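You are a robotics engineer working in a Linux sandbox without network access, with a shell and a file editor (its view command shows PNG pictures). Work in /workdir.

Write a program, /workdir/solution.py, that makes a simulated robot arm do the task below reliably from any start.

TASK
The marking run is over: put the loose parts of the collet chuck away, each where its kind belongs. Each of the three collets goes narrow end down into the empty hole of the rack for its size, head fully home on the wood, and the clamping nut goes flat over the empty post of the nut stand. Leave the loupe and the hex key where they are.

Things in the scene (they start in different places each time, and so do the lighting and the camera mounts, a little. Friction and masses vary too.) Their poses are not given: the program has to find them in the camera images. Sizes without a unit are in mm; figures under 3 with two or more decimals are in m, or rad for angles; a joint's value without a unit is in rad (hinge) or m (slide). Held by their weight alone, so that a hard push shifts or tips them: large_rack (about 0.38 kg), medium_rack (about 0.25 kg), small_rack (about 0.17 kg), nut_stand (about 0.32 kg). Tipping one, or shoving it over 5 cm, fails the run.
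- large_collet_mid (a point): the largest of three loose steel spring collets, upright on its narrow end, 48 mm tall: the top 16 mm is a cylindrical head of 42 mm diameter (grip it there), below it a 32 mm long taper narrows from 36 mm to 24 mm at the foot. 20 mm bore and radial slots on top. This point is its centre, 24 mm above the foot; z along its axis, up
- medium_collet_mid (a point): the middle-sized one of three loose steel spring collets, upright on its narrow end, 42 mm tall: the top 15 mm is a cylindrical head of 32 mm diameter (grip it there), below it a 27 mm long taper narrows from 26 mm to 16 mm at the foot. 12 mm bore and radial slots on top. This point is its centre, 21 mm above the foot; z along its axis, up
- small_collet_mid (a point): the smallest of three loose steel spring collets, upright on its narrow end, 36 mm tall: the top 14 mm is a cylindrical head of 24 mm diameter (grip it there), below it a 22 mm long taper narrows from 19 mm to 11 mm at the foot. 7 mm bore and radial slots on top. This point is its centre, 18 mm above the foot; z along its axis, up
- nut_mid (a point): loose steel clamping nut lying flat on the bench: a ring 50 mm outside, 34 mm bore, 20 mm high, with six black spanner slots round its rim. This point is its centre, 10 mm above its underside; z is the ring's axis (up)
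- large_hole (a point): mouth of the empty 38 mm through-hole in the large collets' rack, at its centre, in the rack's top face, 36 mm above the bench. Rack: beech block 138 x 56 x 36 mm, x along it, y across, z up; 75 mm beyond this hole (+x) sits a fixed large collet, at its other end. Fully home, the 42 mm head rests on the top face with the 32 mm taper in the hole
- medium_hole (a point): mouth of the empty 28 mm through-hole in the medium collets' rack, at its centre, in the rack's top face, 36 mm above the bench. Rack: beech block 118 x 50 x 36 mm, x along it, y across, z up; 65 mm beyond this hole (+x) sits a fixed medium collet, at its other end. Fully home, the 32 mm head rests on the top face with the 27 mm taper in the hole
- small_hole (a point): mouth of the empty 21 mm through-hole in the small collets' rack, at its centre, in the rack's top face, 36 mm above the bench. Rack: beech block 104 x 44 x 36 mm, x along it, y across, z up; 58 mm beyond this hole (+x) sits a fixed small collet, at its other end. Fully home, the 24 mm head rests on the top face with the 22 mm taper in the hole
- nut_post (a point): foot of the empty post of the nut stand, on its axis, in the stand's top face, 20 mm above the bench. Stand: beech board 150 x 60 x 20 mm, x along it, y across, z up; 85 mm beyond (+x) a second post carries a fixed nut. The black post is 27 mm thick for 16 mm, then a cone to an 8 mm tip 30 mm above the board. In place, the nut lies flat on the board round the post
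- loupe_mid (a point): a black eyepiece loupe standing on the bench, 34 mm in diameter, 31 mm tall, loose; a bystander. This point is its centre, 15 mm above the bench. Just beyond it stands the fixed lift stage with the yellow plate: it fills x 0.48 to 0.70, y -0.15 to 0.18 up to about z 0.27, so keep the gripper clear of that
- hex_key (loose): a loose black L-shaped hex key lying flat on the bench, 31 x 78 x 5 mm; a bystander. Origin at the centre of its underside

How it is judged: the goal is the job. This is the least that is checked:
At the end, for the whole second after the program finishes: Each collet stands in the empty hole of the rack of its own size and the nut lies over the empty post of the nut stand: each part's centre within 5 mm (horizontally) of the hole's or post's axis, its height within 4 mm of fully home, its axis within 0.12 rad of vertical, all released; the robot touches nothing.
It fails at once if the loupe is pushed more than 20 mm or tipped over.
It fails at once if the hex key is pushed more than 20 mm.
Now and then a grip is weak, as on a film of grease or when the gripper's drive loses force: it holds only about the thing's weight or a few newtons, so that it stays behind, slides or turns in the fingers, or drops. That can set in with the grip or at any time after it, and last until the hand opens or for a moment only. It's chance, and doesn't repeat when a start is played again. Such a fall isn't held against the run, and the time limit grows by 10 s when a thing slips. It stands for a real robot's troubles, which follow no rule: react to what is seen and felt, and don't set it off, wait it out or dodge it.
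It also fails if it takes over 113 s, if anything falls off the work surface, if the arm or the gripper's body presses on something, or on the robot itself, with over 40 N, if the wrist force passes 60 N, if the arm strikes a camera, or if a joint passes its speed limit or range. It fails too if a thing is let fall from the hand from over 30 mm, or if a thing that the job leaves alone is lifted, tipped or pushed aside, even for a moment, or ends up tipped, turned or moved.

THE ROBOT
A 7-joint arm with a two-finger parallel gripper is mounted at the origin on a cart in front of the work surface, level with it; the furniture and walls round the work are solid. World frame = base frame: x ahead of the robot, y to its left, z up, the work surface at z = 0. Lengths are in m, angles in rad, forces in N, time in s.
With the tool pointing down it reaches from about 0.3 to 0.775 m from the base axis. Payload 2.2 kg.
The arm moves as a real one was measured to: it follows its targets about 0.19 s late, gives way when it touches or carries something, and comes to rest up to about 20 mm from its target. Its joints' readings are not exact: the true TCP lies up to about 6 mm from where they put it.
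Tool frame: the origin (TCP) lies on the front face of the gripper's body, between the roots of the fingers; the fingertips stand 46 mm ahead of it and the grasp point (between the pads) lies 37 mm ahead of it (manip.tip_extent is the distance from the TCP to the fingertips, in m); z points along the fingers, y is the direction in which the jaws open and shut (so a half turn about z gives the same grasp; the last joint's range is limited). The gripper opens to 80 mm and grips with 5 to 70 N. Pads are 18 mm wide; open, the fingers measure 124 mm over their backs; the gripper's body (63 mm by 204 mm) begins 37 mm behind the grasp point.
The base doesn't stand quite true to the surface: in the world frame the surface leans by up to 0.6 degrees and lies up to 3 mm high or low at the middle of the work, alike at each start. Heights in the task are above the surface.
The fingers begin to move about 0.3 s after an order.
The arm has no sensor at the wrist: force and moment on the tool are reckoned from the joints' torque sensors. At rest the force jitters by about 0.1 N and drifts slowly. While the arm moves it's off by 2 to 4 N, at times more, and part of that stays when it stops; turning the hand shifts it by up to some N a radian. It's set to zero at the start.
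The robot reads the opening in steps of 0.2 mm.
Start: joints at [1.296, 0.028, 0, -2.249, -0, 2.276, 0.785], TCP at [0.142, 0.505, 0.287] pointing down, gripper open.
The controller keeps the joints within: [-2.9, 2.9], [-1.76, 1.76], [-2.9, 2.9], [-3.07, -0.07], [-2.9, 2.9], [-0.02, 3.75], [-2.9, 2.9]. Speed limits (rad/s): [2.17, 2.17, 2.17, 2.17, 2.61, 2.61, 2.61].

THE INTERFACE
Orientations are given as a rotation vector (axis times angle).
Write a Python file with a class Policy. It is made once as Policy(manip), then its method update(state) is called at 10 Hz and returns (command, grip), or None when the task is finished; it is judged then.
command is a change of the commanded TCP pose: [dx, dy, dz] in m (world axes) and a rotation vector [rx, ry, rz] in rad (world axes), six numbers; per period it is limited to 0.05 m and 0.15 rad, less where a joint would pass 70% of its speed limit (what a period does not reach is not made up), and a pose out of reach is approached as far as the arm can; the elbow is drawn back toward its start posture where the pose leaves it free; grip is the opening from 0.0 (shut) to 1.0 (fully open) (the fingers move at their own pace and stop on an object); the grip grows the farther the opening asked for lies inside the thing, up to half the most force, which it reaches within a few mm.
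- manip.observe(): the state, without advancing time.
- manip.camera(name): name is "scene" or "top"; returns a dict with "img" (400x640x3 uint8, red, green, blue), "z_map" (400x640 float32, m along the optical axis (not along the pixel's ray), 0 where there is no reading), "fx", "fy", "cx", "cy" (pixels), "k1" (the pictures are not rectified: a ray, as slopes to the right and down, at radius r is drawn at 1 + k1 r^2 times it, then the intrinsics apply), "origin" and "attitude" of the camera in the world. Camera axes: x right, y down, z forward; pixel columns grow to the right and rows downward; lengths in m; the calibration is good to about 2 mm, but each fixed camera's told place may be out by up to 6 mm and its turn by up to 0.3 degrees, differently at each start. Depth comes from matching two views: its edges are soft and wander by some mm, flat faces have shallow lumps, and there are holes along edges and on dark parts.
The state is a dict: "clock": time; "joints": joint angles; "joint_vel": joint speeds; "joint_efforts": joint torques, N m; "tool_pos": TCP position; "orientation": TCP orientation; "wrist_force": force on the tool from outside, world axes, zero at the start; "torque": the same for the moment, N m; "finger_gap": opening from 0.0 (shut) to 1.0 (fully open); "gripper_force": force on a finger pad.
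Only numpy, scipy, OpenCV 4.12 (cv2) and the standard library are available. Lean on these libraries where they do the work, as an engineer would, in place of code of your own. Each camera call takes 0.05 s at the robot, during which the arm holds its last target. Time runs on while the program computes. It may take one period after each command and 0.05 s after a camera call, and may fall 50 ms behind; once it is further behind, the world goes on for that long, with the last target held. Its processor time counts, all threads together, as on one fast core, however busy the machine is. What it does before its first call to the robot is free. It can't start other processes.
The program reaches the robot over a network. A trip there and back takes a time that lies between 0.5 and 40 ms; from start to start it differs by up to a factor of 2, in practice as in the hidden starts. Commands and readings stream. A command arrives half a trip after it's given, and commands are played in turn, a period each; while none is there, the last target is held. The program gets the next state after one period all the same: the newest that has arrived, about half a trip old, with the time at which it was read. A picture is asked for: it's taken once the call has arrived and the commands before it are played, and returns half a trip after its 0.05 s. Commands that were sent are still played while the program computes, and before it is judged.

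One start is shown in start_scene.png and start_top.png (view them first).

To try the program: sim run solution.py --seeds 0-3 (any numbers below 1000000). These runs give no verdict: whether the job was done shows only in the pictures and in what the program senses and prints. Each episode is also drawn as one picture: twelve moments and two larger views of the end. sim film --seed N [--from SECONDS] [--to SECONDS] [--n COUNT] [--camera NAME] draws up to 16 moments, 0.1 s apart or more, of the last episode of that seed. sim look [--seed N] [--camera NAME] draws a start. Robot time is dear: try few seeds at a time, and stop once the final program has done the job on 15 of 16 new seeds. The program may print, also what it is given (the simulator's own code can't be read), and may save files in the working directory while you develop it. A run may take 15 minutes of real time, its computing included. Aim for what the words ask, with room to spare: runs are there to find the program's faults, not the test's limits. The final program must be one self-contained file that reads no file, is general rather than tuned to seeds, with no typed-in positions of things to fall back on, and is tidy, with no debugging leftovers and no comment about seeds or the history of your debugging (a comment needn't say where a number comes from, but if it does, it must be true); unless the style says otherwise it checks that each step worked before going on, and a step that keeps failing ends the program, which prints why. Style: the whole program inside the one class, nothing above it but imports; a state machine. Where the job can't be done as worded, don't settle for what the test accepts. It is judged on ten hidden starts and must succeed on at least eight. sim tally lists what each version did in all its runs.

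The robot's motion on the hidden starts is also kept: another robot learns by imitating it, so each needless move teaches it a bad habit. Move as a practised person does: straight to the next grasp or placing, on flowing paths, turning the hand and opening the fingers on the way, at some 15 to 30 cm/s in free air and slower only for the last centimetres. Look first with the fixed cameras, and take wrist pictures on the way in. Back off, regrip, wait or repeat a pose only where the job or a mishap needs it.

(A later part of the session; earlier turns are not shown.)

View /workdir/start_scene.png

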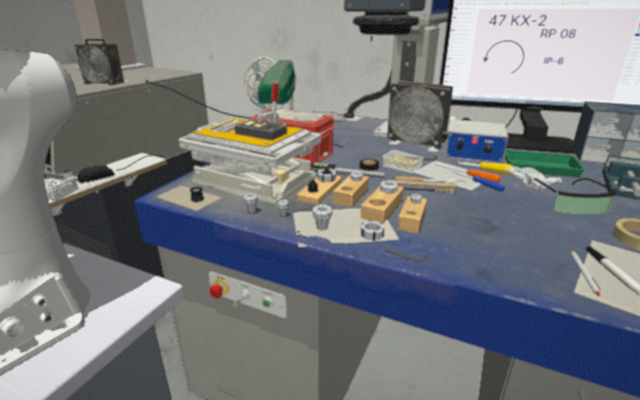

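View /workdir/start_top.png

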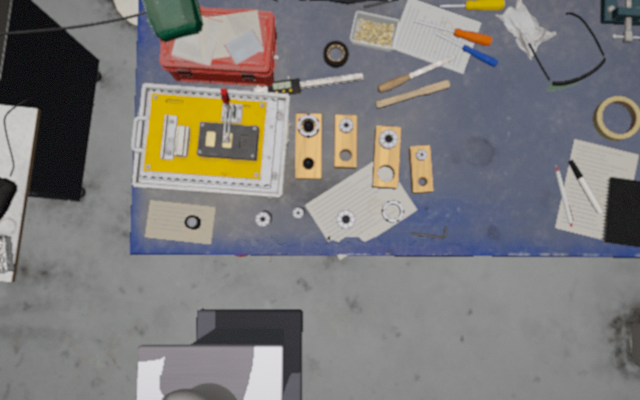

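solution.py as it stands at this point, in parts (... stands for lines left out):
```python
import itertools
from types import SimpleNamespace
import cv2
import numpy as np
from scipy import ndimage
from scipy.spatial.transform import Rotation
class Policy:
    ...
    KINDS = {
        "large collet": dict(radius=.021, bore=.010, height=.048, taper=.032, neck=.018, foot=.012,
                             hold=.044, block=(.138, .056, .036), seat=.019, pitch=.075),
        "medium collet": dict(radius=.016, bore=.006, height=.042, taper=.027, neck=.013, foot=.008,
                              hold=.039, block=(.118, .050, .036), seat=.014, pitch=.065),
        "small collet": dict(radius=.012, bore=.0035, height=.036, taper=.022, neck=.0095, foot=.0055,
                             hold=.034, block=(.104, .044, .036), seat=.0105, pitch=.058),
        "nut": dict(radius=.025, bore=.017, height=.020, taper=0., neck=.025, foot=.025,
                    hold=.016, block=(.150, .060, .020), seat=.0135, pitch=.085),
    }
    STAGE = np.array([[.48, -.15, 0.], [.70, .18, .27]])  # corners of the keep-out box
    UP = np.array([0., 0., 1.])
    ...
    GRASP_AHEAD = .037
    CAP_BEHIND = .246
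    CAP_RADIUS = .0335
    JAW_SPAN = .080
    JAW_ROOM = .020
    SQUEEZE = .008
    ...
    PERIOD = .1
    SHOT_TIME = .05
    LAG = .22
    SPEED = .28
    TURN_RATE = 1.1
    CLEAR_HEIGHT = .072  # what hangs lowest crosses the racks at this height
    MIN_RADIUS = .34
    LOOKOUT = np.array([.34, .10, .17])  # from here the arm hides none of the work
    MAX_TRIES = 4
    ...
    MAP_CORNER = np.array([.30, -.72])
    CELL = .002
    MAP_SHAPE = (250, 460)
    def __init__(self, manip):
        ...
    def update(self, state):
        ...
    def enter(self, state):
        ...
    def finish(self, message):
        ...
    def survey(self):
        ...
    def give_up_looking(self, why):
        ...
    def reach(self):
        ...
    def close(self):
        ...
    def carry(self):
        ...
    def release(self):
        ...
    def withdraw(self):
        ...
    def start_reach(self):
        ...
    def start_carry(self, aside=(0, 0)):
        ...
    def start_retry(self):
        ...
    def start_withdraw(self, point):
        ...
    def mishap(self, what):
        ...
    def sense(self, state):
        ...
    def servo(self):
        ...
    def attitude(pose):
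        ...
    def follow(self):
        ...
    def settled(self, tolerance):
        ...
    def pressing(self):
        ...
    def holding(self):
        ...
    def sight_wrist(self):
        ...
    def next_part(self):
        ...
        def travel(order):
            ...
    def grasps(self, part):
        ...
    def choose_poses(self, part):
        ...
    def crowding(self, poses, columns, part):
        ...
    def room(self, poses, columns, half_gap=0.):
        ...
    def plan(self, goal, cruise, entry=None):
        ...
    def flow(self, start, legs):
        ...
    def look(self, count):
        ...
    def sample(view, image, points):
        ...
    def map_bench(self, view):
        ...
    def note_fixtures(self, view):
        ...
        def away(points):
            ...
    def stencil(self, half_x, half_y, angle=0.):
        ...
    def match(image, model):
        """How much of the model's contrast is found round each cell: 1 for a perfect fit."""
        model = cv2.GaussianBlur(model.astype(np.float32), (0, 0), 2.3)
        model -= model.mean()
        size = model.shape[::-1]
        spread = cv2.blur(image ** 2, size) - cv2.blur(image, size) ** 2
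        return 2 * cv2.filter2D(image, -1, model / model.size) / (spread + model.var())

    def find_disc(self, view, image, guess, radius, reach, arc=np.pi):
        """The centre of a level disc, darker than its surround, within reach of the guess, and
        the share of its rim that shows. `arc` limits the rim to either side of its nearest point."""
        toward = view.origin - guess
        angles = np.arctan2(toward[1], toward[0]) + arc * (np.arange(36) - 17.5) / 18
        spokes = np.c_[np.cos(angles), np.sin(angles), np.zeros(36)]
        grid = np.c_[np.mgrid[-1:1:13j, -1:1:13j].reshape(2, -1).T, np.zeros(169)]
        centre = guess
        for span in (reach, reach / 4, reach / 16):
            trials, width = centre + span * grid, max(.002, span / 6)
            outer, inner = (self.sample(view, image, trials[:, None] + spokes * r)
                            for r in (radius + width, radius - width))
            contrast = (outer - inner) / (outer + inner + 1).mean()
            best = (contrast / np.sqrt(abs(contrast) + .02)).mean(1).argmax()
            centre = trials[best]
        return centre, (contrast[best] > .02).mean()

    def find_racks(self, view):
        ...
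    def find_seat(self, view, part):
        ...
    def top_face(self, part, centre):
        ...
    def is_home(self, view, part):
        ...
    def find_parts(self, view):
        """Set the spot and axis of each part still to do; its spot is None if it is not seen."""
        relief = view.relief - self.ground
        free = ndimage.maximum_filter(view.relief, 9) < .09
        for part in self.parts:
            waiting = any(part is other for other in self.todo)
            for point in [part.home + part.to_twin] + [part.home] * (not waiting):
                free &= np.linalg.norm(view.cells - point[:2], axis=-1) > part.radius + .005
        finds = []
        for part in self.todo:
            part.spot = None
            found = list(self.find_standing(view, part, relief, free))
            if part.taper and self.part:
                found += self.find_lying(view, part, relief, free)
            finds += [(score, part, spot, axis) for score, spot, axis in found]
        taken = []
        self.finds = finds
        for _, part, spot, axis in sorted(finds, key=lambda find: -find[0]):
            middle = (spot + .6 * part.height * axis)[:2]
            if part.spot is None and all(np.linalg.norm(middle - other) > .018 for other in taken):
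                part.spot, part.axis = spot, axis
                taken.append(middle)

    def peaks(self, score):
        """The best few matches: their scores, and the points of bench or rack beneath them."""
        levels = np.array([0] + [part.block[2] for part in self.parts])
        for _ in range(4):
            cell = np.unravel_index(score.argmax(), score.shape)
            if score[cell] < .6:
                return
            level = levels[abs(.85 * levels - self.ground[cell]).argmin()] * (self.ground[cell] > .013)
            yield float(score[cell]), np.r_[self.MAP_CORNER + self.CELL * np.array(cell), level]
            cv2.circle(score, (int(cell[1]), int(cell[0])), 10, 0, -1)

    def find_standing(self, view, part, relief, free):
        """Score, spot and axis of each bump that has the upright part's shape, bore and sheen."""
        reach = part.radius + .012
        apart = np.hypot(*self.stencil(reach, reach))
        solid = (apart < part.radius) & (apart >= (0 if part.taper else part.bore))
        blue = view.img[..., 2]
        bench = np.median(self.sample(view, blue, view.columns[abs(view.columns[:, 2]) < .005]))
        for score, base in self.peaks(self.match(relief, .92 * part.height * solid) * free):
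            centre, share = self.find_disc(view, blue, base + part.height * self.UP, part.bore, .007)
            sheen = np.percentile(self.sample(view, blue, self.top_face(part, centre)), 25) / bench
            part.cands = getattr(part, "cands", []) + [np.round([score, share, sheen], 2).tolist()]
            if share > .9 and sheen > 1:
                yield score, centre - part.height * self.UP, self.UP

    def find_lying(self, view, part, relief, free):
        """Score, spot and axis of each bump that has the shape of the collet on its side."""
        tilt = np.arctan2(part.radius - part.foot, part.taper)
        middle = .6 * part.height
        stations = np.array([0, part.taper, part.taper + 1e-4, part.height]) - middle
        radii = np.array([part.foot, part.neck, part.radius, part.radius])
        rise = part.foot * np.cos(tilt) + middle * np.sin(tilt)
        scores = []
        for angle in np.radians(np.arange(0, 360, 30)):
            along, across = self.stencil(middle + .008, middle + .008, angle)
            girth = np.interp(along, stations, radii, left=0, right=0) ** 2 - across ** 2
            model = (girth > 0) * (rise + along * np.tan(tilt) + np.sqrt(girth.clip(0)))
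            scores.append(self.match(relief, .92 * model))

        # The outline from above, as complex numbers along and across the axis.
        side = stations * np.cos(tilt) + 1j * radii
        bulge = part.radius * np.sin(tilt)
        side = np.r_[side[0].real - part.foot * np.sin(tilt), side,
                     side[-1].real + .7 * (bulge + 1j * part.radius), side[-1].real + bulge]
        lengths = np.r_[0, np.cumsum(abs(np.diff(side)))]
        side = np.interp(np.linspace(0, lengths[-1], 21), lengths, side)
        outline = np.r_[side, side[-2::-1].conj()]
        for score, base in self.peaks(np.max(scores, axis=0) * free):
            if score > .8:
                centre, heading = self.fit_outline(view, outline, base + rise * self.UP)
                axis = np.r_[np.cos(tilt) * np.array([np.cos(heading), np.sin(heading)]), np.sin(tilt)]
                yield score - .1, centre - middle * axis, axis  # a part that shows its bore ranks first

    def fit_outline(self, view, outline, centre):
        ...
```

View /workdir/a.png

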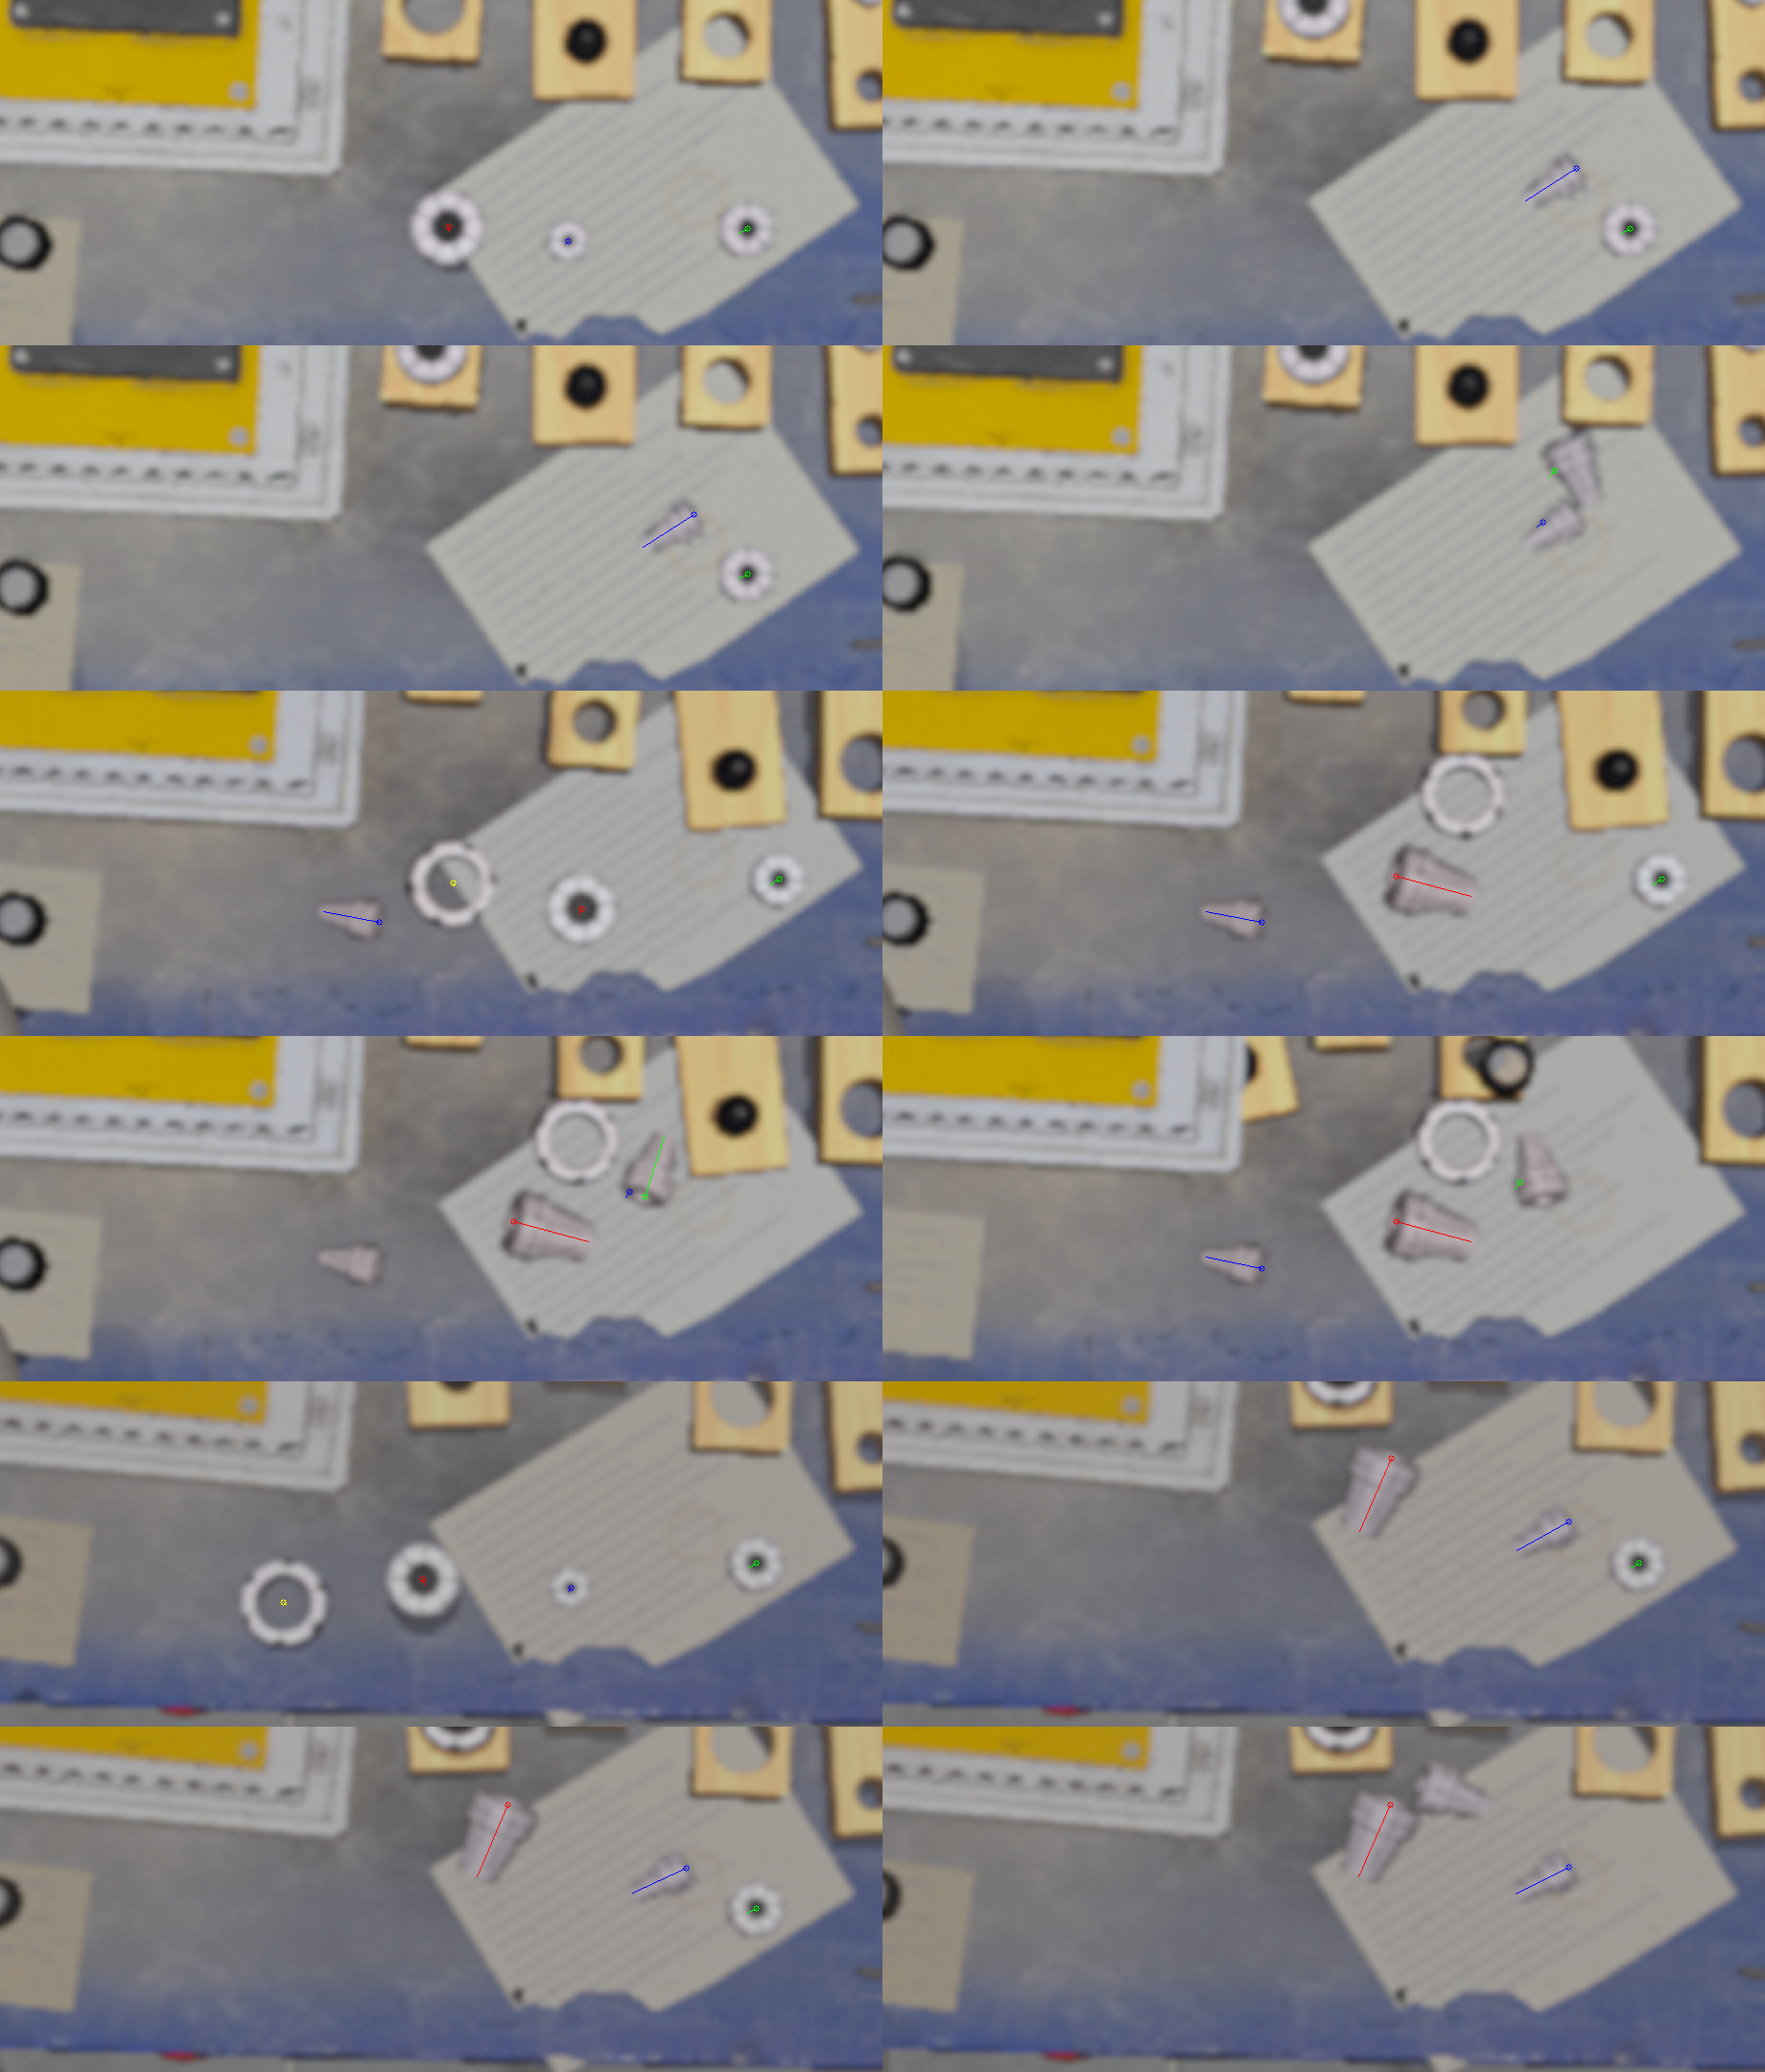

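```bash
cd /workdir; cat > ed.py <<'E'
s=open('solution.py').read()
def sub(a,b):
    global s
    assert s.count(a)==1,(a,s.count(a)); s=s.replace(a,b)
def block(a,b,new):
    global s
    i=s.index(a); j=s.index(b,i) if b else len(s); s=s[:i]+new+s[j:]
def save(): open('solution.py','w').write(s)
E
python3 - <<'E'
from ed import *
block("        model -= model.mean()","    def find_disc",'''        window = np.float32(model > .02 * model.max())
        window /= window.sum()
        model -= (model * window).sum()
        spread = cv2.filter2D(image ** 2, -1, window) - cv2.filter2D(image, -1, window) ** 2
        return 2 * cv2.filter2D(image, -1, model * window) / (spread + (model ** 2 * window).sum())

''')
sub("score[cell] < .6","score[cell] < .45")
block("            sheen = np.percentile","    def find_lying",'''            sheen = np.percentile(self.sample(view, blue, self.top_face(part, centre)), 25)
            bore = self.sample(view, blue, centre[None])[0]
            part.cands = getattr(part, "cands", []) + [np.round([score, share, sheen / bench, bore / sheen], 2).tolist()]
            if share > .9 and sheen > 1.1 * bench and (not part.taper or bore < .7 * sheen):
                yield score, centre - part.height * self.UP, self.UP

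''')
block("        finds = []","    def peaks",'''        options = []
        for part in self.todo:
            found = list(self.find_standing(view, part, relief, free))
            if part.taper and self.part:
                found += self.find_lying(view, part, relief, free)
            options.append(found + [(0, None, self.UP)])

        def merit(choice):
            middles = [(spot + .6 * part.height * axis)[:2]
                       for part, (_, spot, axis) in zip(self.todo, choice) if spot is not None]
            apart = all(np.hypot(*a - b) > .018 for a, b in itertools.combinations(middles, 2))
            return apart * sum(score ** 3 for score, _, _ in choice)
        self.finds = [(s, p, a, b) for p, o in zip(self.todo, options) for s, a, b in o[:-1]]
        for part, (_, spot, axis) in zip(self.todo, max(itertools.product(*options), key=merit)):
            part.spot, part.axis = spot, axis

''')
save()
E
sed -i "s/^            print('    ',a.name.*/            p.choose_poses(a)/" sv2.py
OMP_NUM_THREADS=1 python3 sv2.py 361677 336286 344071; sim film --seed 4 --from 5.8 --to 8.5 --n 12 --camera scene
```

View /workdir/a.png

```text
[[[0.96, 1.0, 1.53, 0.28], [0.91, 0.47, 1.14, 0.38], [0.74, 0.53, 1.05, 0.96], [0.66, 1.0, 0.8, 0.4]], [[0.96, 1.0, 1.57, 0.28], [0.87, 1.0, 1.37, 0.6], [0.83, 0.92, 1.09, 0.51], [0.81, 0.89, 0.31, 0.76]], [[0.98, 1.0, 1.46, 0.59], [0.91, 0.86, 0.32, 0.82], [0.89, 1.0, 1.36, 0.32], [0.81, 0.97, 0.92, 0.63]], [[0.86, 1.0, 1.5, 0.61]]]
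[[[0.98, 1.0, 1.49, 0.27], [0.91, 0.42, 1.08, 0.32], [0.75, 0.56, 0.98, 1.0], [0.64, 0.47, 1.44, 1.02]], [[0.96, 1.0, 1.42, 0.24], [0.89, 0.94, 1.07, 0.51], [0.86, 1.0, 1.25, 0.32], [0.86, 1.0, 1.36, 0.56]], [[0.93, 1.0, 1.43, 0.56], [0.91, 0.92, 0.21, 1.0], [0.9, 0.94, 0.91, 0.63], [0.9, 1.0, 1.26, 0.3]], [[0.86, 1.0, 1.36, 0.7], [0.57, 0.67, 0.61, 0.37]]]
[[[0.96, 1.0, 1.47, 0.28], [0.88, 0.58, 1.4, 0.98], [0.75, 0.58, 1.21, 0.47], [0.66, 1.0, 0.66, 0.52]], [[0.98, 1.0, 1.43, 0.26], [0.86, 1.0, 1.12, 0.78], [0.85, 1.0, 1.23, 0.32], [0.84, 0.89, 1.03, 0.54]], [[0.96, 1.0, 1.4, 0.61], [0.94, 1.0, 1.24, 0.3], [0.91, 0.92, 0.25, 0.78], [0.83, 1.0, 0.92, 0.63]], [[0.86, 1.0, 1.41, 0.72]]]
[[[0.97, 1.0, 1.59, 0.48], [0.87, 0.28, 1.11, 0.65], [0.74, 0.53, 1.09, 0.85], [0.68, 0.67, 1.4, 1.11]], [[0.98, 1.0, 1.52, 0.48], [0.89, 0.75, 1.2, 0.61], [0.89, 1.0, 1.36, 0.7], [0.83, 0.89, 1.02, 0.56]], [[0.96, 1.0, 1.5, 0.65], [0.95, 1.0, 1.36, 0.54], [0.88, 0.92, 0.43, 0.69], [0.82, 0.92, 0.87, 0.7]], [[0.84, 1.0, 1.47, 0.96]]]
[[[0.97, 1.0, 1.51, 0.3], [0.91, 0.44, 1.27, 1.11], [0.75, 0.53, 0.88, 0.63], [0.64, 1.0, 0.83, 0.46]], [[0.98, 1.0, 1.44, 0.3], [0.89, 0.89, 0.81, 0.48], [0.85, 1.0, 1.29, 0.36], [0.82, 1.0, 1.26, 0.7]], [[0.96, 1.0, 1.46, 0.62], [0.92, 1.0, 1.31, 0.33], [0.91, 0.83, 0.32, 0.83], [0.9, 0.92, 0.68, 0.56]], [[0.8, 1.0, 1.39, 0.72], [0.58, 0.47, 0.56, 1.49]]]
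[[[0.96, 1.0, 1.58, 0.38], [0.8, 0.61, 1.33, 1.21], [0.78, 0.56, 0.94, 0.93], [0.66, 1.0, 0.78, 0.58]], [[0.97, 1.0, 1.56, 0.35], [0.88, 1.0, 1.09, 0.8], [0.86, 0.89, 0.94, 0.49], [0.84, 1.0, 1.33, 0.45]], [[0.97, 1.0, 1.49, 0.6], [0.96, 1.0, 1.4, 0.39], [0.91, 0.92, 0.34, 0.89], [0.83, 0.94, 0.83, 0.66]], [[0.77, 1.0, 1.45, 0.74], [0.55, 0.5, 0.57, 1.18], [0.46, 0.25, 0.95, 1.28]]]
[[[0.97, 1.0, 1.51, 0.3], [0.91, 0.44, 1.27, 1.11], [0.75, 0.53, 0.88, 0.63], [0.64, 1.0, 0.83, 0.46]], [[0.98, 1.0, 1.44, 0.3], [0.89, 0.89, 0.81, 0.48], [0.85, 1.0, 1.29, 0.36], [0.82, 1.0, 1.26, 0.7]], [[0.96, 1.0, 1.46, 0.62], [0.92, 1.0, 1.31, 0.33], [0.91, 0.83, 0.32, 0.83], [0.9, 0.92, 0.68, 0.56]], [[0.8, 1.0, 1.39, 0.72], [0.58, 0.47, 0.56, 1.49]]]
361677 1 1.34 ['l', 'm', 's', 'n'] [(0.98, 'l', 0, -218), (0.79, 'l', 1, -375), (0.78, 'l', 1, -238), (0.99, 'm', 0, -389), (0.88, 'm', 0, -218), (0.78, 'm', 1, -321), (0.75, 'm', 1, -381), (0.97, 's', 0, -286), (0.94, 's', 0, -390), (0.81, 's', 1, -264)]
361677 3 0.88 ['m', 's', 'n'] [(0.99, 'm', 0, -389), (0.79, 'm', 1, -359), (0.75, 'm', 1, -418), (0.93, 's', 0, -390), (0.88, 's', 1, -333)]
361677 4 0.86 ['m', 's', 'n'] [(0.99, 'm', 0, -389), (0.79, 'm', 1, -358), (0.75, 'm', 1, -381), (0.93, 's', 0, -390), (0.88, 's', 1, -333)]
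361677 7 0.93 ['m', 's', 'n'] [(0.79, 'm', 1, -372), (0.79, 's', 1, -371), (0.74, 's', 1, -332)]
[[[0.96, 1.0, 1.58, 0.38], [0.8, 0.61, 1.33, 1.21], [0.78, 0.56, 0.94, 0.93], [0.66, 1.0, 0.78, 0.58]], [[0.97, 1.0, 1.56, 0.35], [0.88, 1.0, 1.09, 0.8], [0.86, 0.89, 0.94, 0.49], [0.84, 1.0, 1.33, 0.45]], [[0.97, 1.0, 1.49, 0.6], [0.96, 1.0, 1.4, 0.39], [0.91, 0.92, 0.34, 0.89], [0.83, 0.94, 0.83, 0.66]], [[0.77, 1.0, 1.45, 0.74], [0.55, 0.5, 0.57, 1.18], [0.46, 0.25, 0.95, 1.28]]]
336286 1 1.33 ['l', 'm', 's', 'n'] [(0.96, 'l', 0, -290), (0.79, 'l', 1, -305), (0.77, 'l', 1, -386), (0.98, 'm', 0, -406), (0.83, 'm', 0, -292), (0.78, 'm', 1, -390), (0.74, 'm', 1, -168), (0.96, 's', 0, -407), (0.85, 's', 1, -137), (0.79, 'n', 0, -215)]
336286 3 1.55 ['l', 'm', 's', 'n'] [(0.84, 'l', 1, -296), (0.78, 'l', 1, -386), (0.98, 'm', 0, -406), (0.8, 'm', 1, -251), (0.78, 'm', 1, -389), (0.74, 'm', 1, -286), (0.73, 'm', 1, -167), (0.94, 's', 0, -407), (0.85, 's', 1, -137), (0.74, 's', 1, -295), (0.73, 's', 1, -318), (0.72, 's', 1, -255)]
336286 4 1.44 ['l', 'm', 's', 'n'] [(0.84, 'l', 1, -296), (0.8, 'm', 0, -319), (0.84, 'm', 1, -344), (0.82, 'm', 1, -251), (0.74, 'm', 1, -284), (0.7, 'm', 1, -168), (0.9, 's', 0, -319), (0.85, 's', 1, -137), (0.84, 's', 1, -341), (0.75, 's', 1, -318), (0.71, 's', 1, -284)]
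336286 7 1.60 ['l', 'm', 's', 'n'] [(0.83, 'l', 1, -295), (0.77, 'l', 1, -281), (0.74, 'l', 1, -302), (0.84, 'm', 1, -332), (0.82, 'm', 1, -296), (0.79, 'm', 1, -284), (0.75, 'm', 1, -168), (0.85, 's', 1, -137), (0.8, 's', 1, -331), (0.78, 's', 1, -284), (0.73, 's', 1, -253)]
[[[0.97, 1.0, 1.55, 0.38], [0.91, 0.36, 1.26, 0.44], [0.81, 0.58, 0.97, 0.7], [0.66, 0.92, 0.86, 0.62]], [[0.98, 1.0, 1.5, 0.37], [0.9, 0.94, 0.93, 0.56], [0.87, 1.0, 1.32, 0.46], [0.84, 1.0, 1.28, 0.69]], [[0.97, 1.0, 1.48, 0.63], [0.92, 1.0, 1.34, 0.42], [0.9, 0.83, 0.48, 0.93], [0.87, 0.92, 0.74, 0.67]], [[0.92, 1.0, 1.46, 0.69], [0.47, 0.53, 0.62, 0.64], [0.45, 0.69, 1.06, 0.92]]]
344071 1 1.16 ['l', 'm', 's', 'n'] [(0.98, 'l', 0, -207), (0.82, 'l', 1, -232), (0.81, 'l', 1, -388), (0.97, 'm', 0, -401), (0.9, 'm', 0, -207), (0.81, 'm', 0, -293), (0.79, 'm', 1, -295), (0.77, 'm', 1, -400), (0.71, 'm', 1, -203), (0.95, 's', 0, -294), (0.91, 's', 0, -402), (0.82, 's', 1, -268), (0.91, 'n', 0, -124)]
344071 3 1.26 ['l', 'm', 's'] [(0.87, 'l', 1, -238), (0.82, 'l', 1, -385), (0.96, 'm', 0, -401), (0.83, 'm', 1, -238), (0.76, 'm', 1, -401), (0.73, 'm', 1, -337), (0.89, 's', 0, -402), (0.88, 's', 1, -332), (0.74, 's', 1, -237)]
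344071 4 1.26 ['l', 'm', 's'] [(0.88, 'l', 1, -237), (0.81, 'l', 1, -439), (0.97, 'm', 0, -401), (0.84, 'm', 1, -237), (0.77, 'm', 1, -401), (0.74, 'm', 1, -335), (0.91, 's', 0, -402), (0.87, 's', 1, -331), (0.77, 's', 1, -236)]
344071 7 1.34 ['l', 'm', 's'] [(0.86, 'l', 1, -237), (0.83, 'm', 1, -238), (0.75, 'm', 1, -314), (0.72, 'm', 1, -336), (0.86, 's', 1, -332), (0.77, 's', 1, -310), (0.77, 's', 1, -236), (0.72, 's', 1, 36)]
picture: /workdir/pics/part_0_4.png
```

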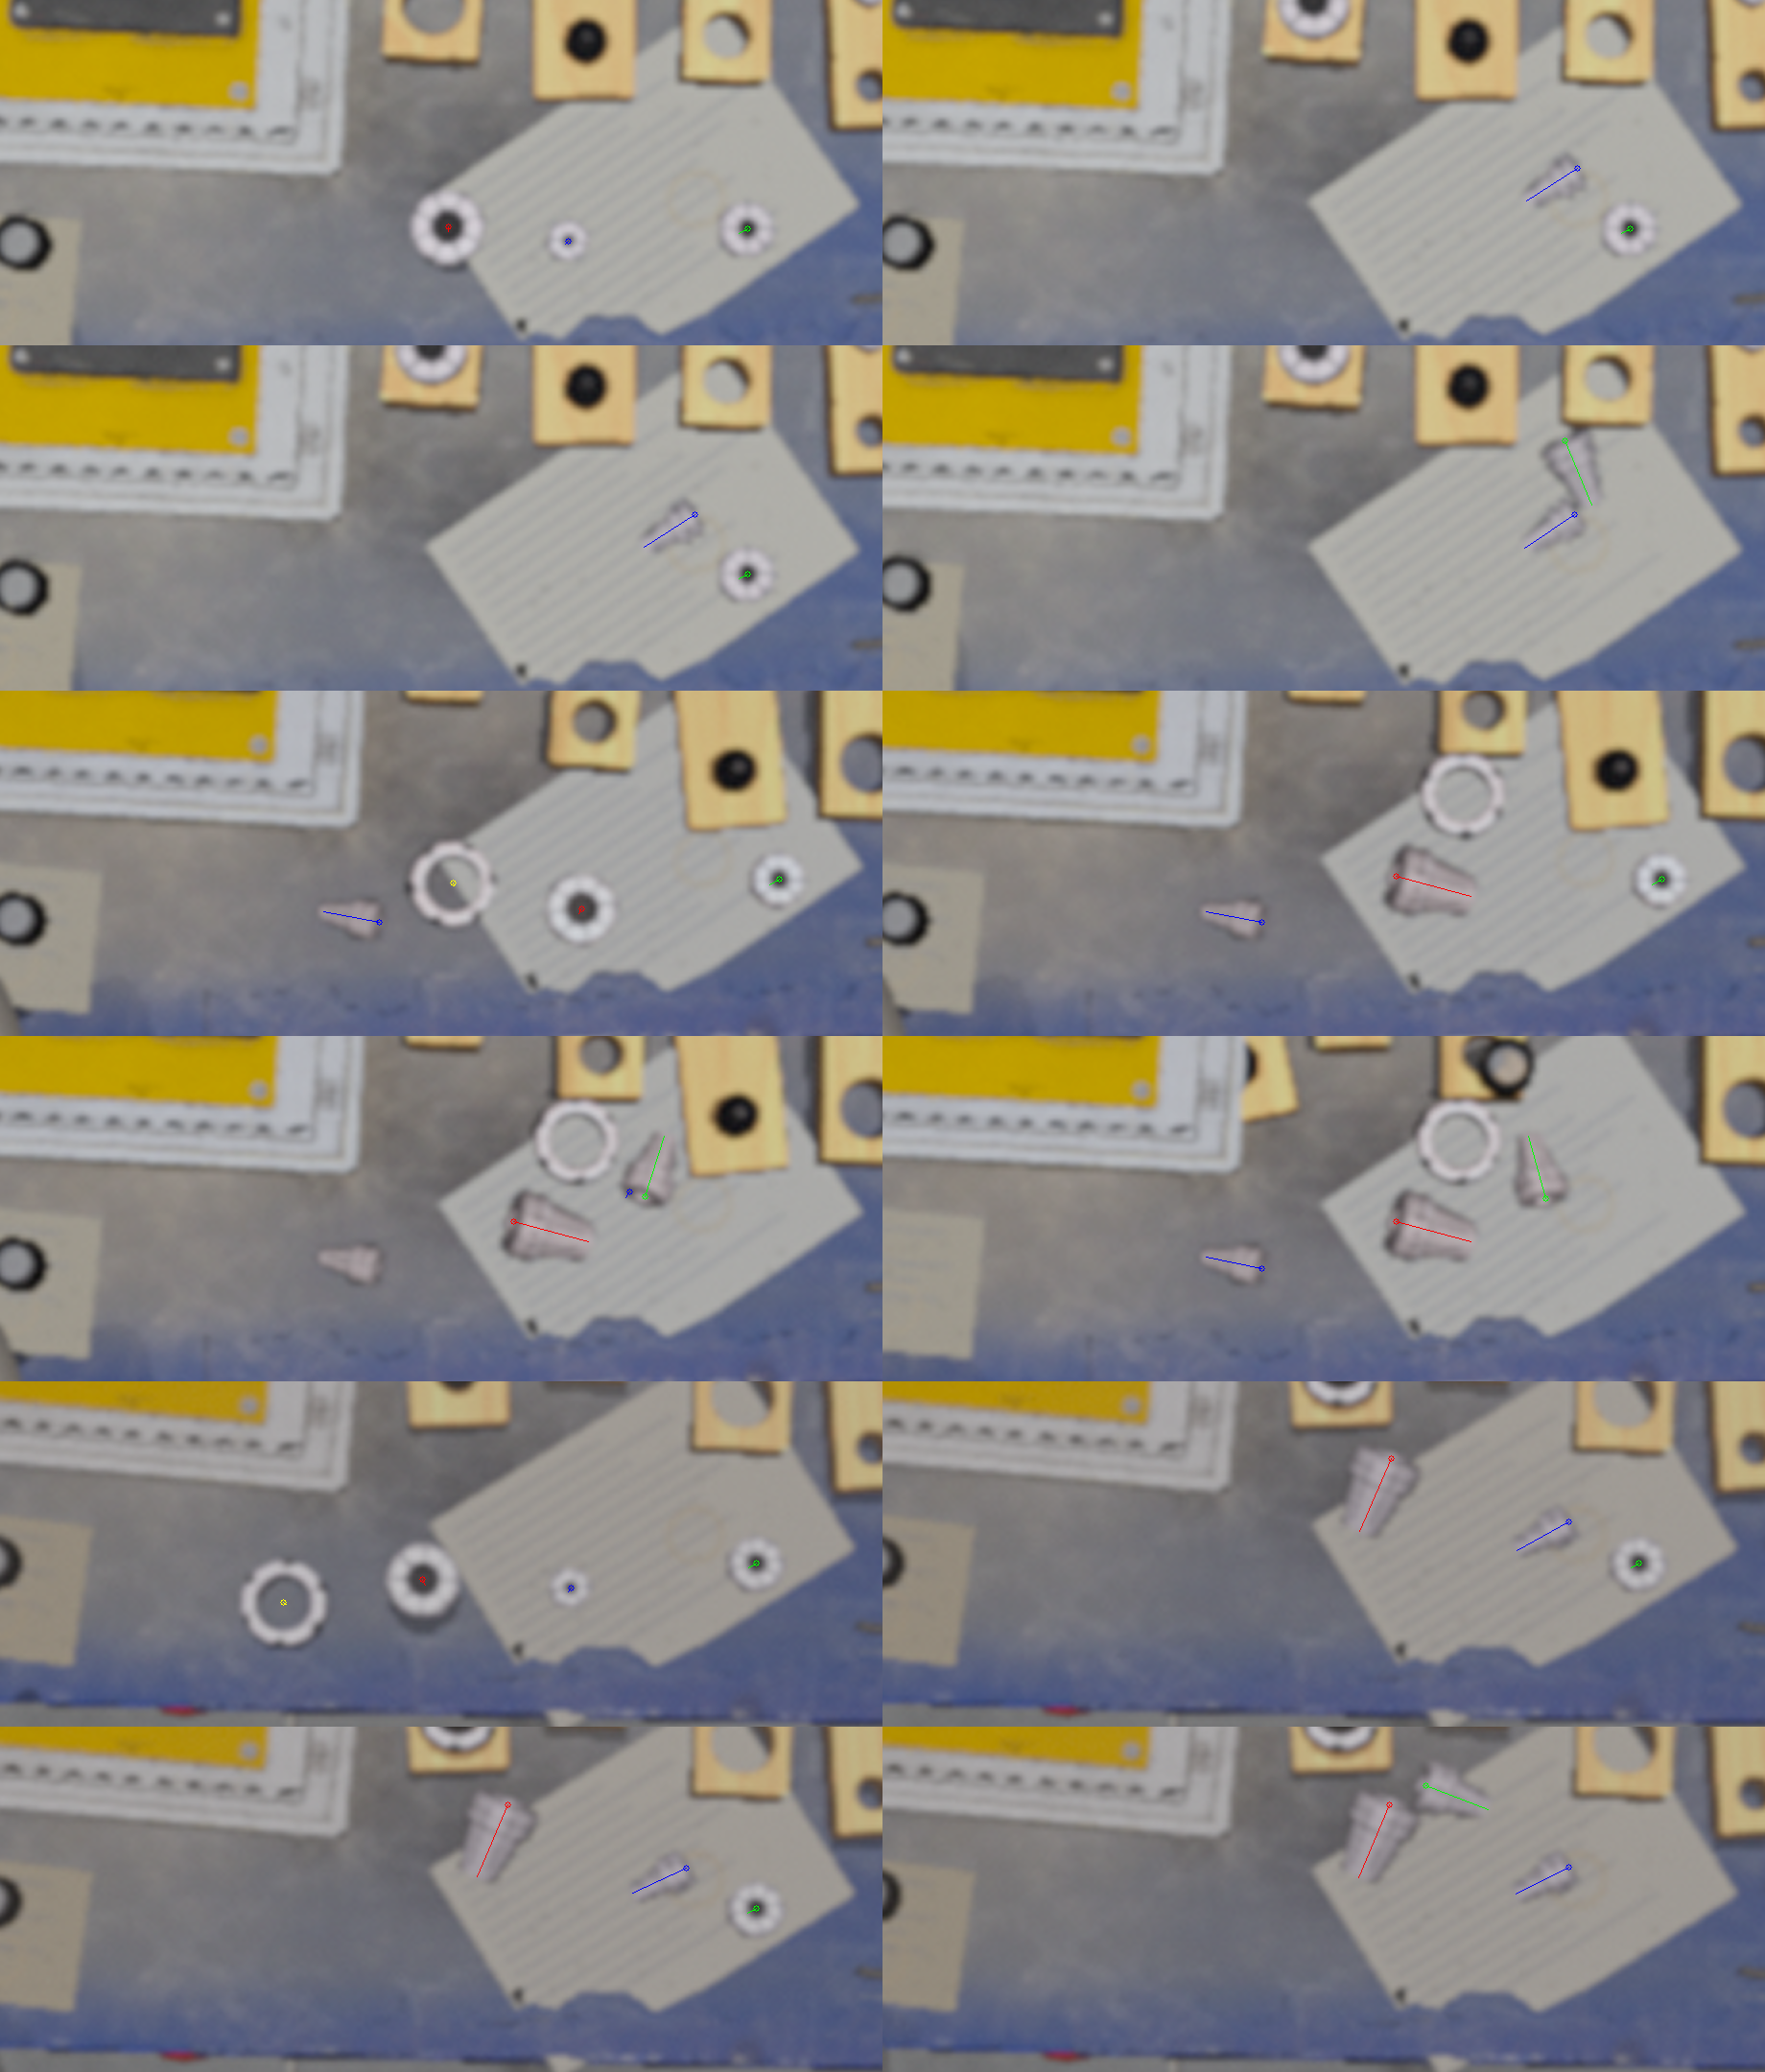

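View /workdir/pics/part_0_4.png

```bash
cd /workdir; cat > t5.py <<'E'
import pickle,cv2,numpy as np
from solution import Policy
st=pickle.load(open('data/s0.pkl','rb'))['st']
class M:
    tip_extent=.0462
    def camera(s,n): return s.l.pop(0)
d=pickle.load(open(f'data/sv_336286.pkl','rb'));m=M();p=Policy(m);m.l=list(d[0]);p.update(st)
m.l=list(d[2]);v=p.look(3);p.map_bench(v);p.parts[3].cands=[];p.find_parts(v);print(p.parts[3].cands)
f=lambda r:cv2.applyColorMap(np.uint8(((r+.005)*5000).clip(0,255))[160:20:-1,330:110:-1],cv2.COLORMAP_TURBO)
cv2.imwrite('a.png',cv2.resize(np.hstack([f(v.relief),f(v.relief-p.ground)]),None,fx=3,fy=3))
E
python3 t5.py
```

View /workdir/a.png

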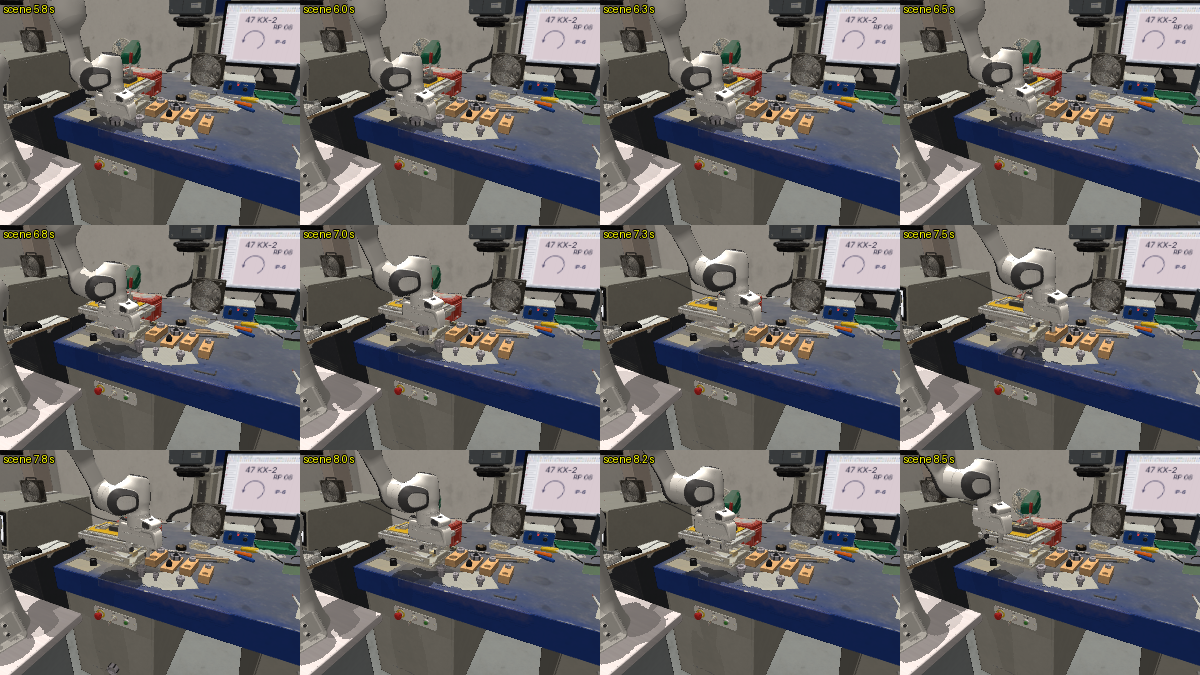

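```text
[[0.5, 1.0, 1.46, 0.92], [0.46, 0.72, 0.97, 1.02]]
```

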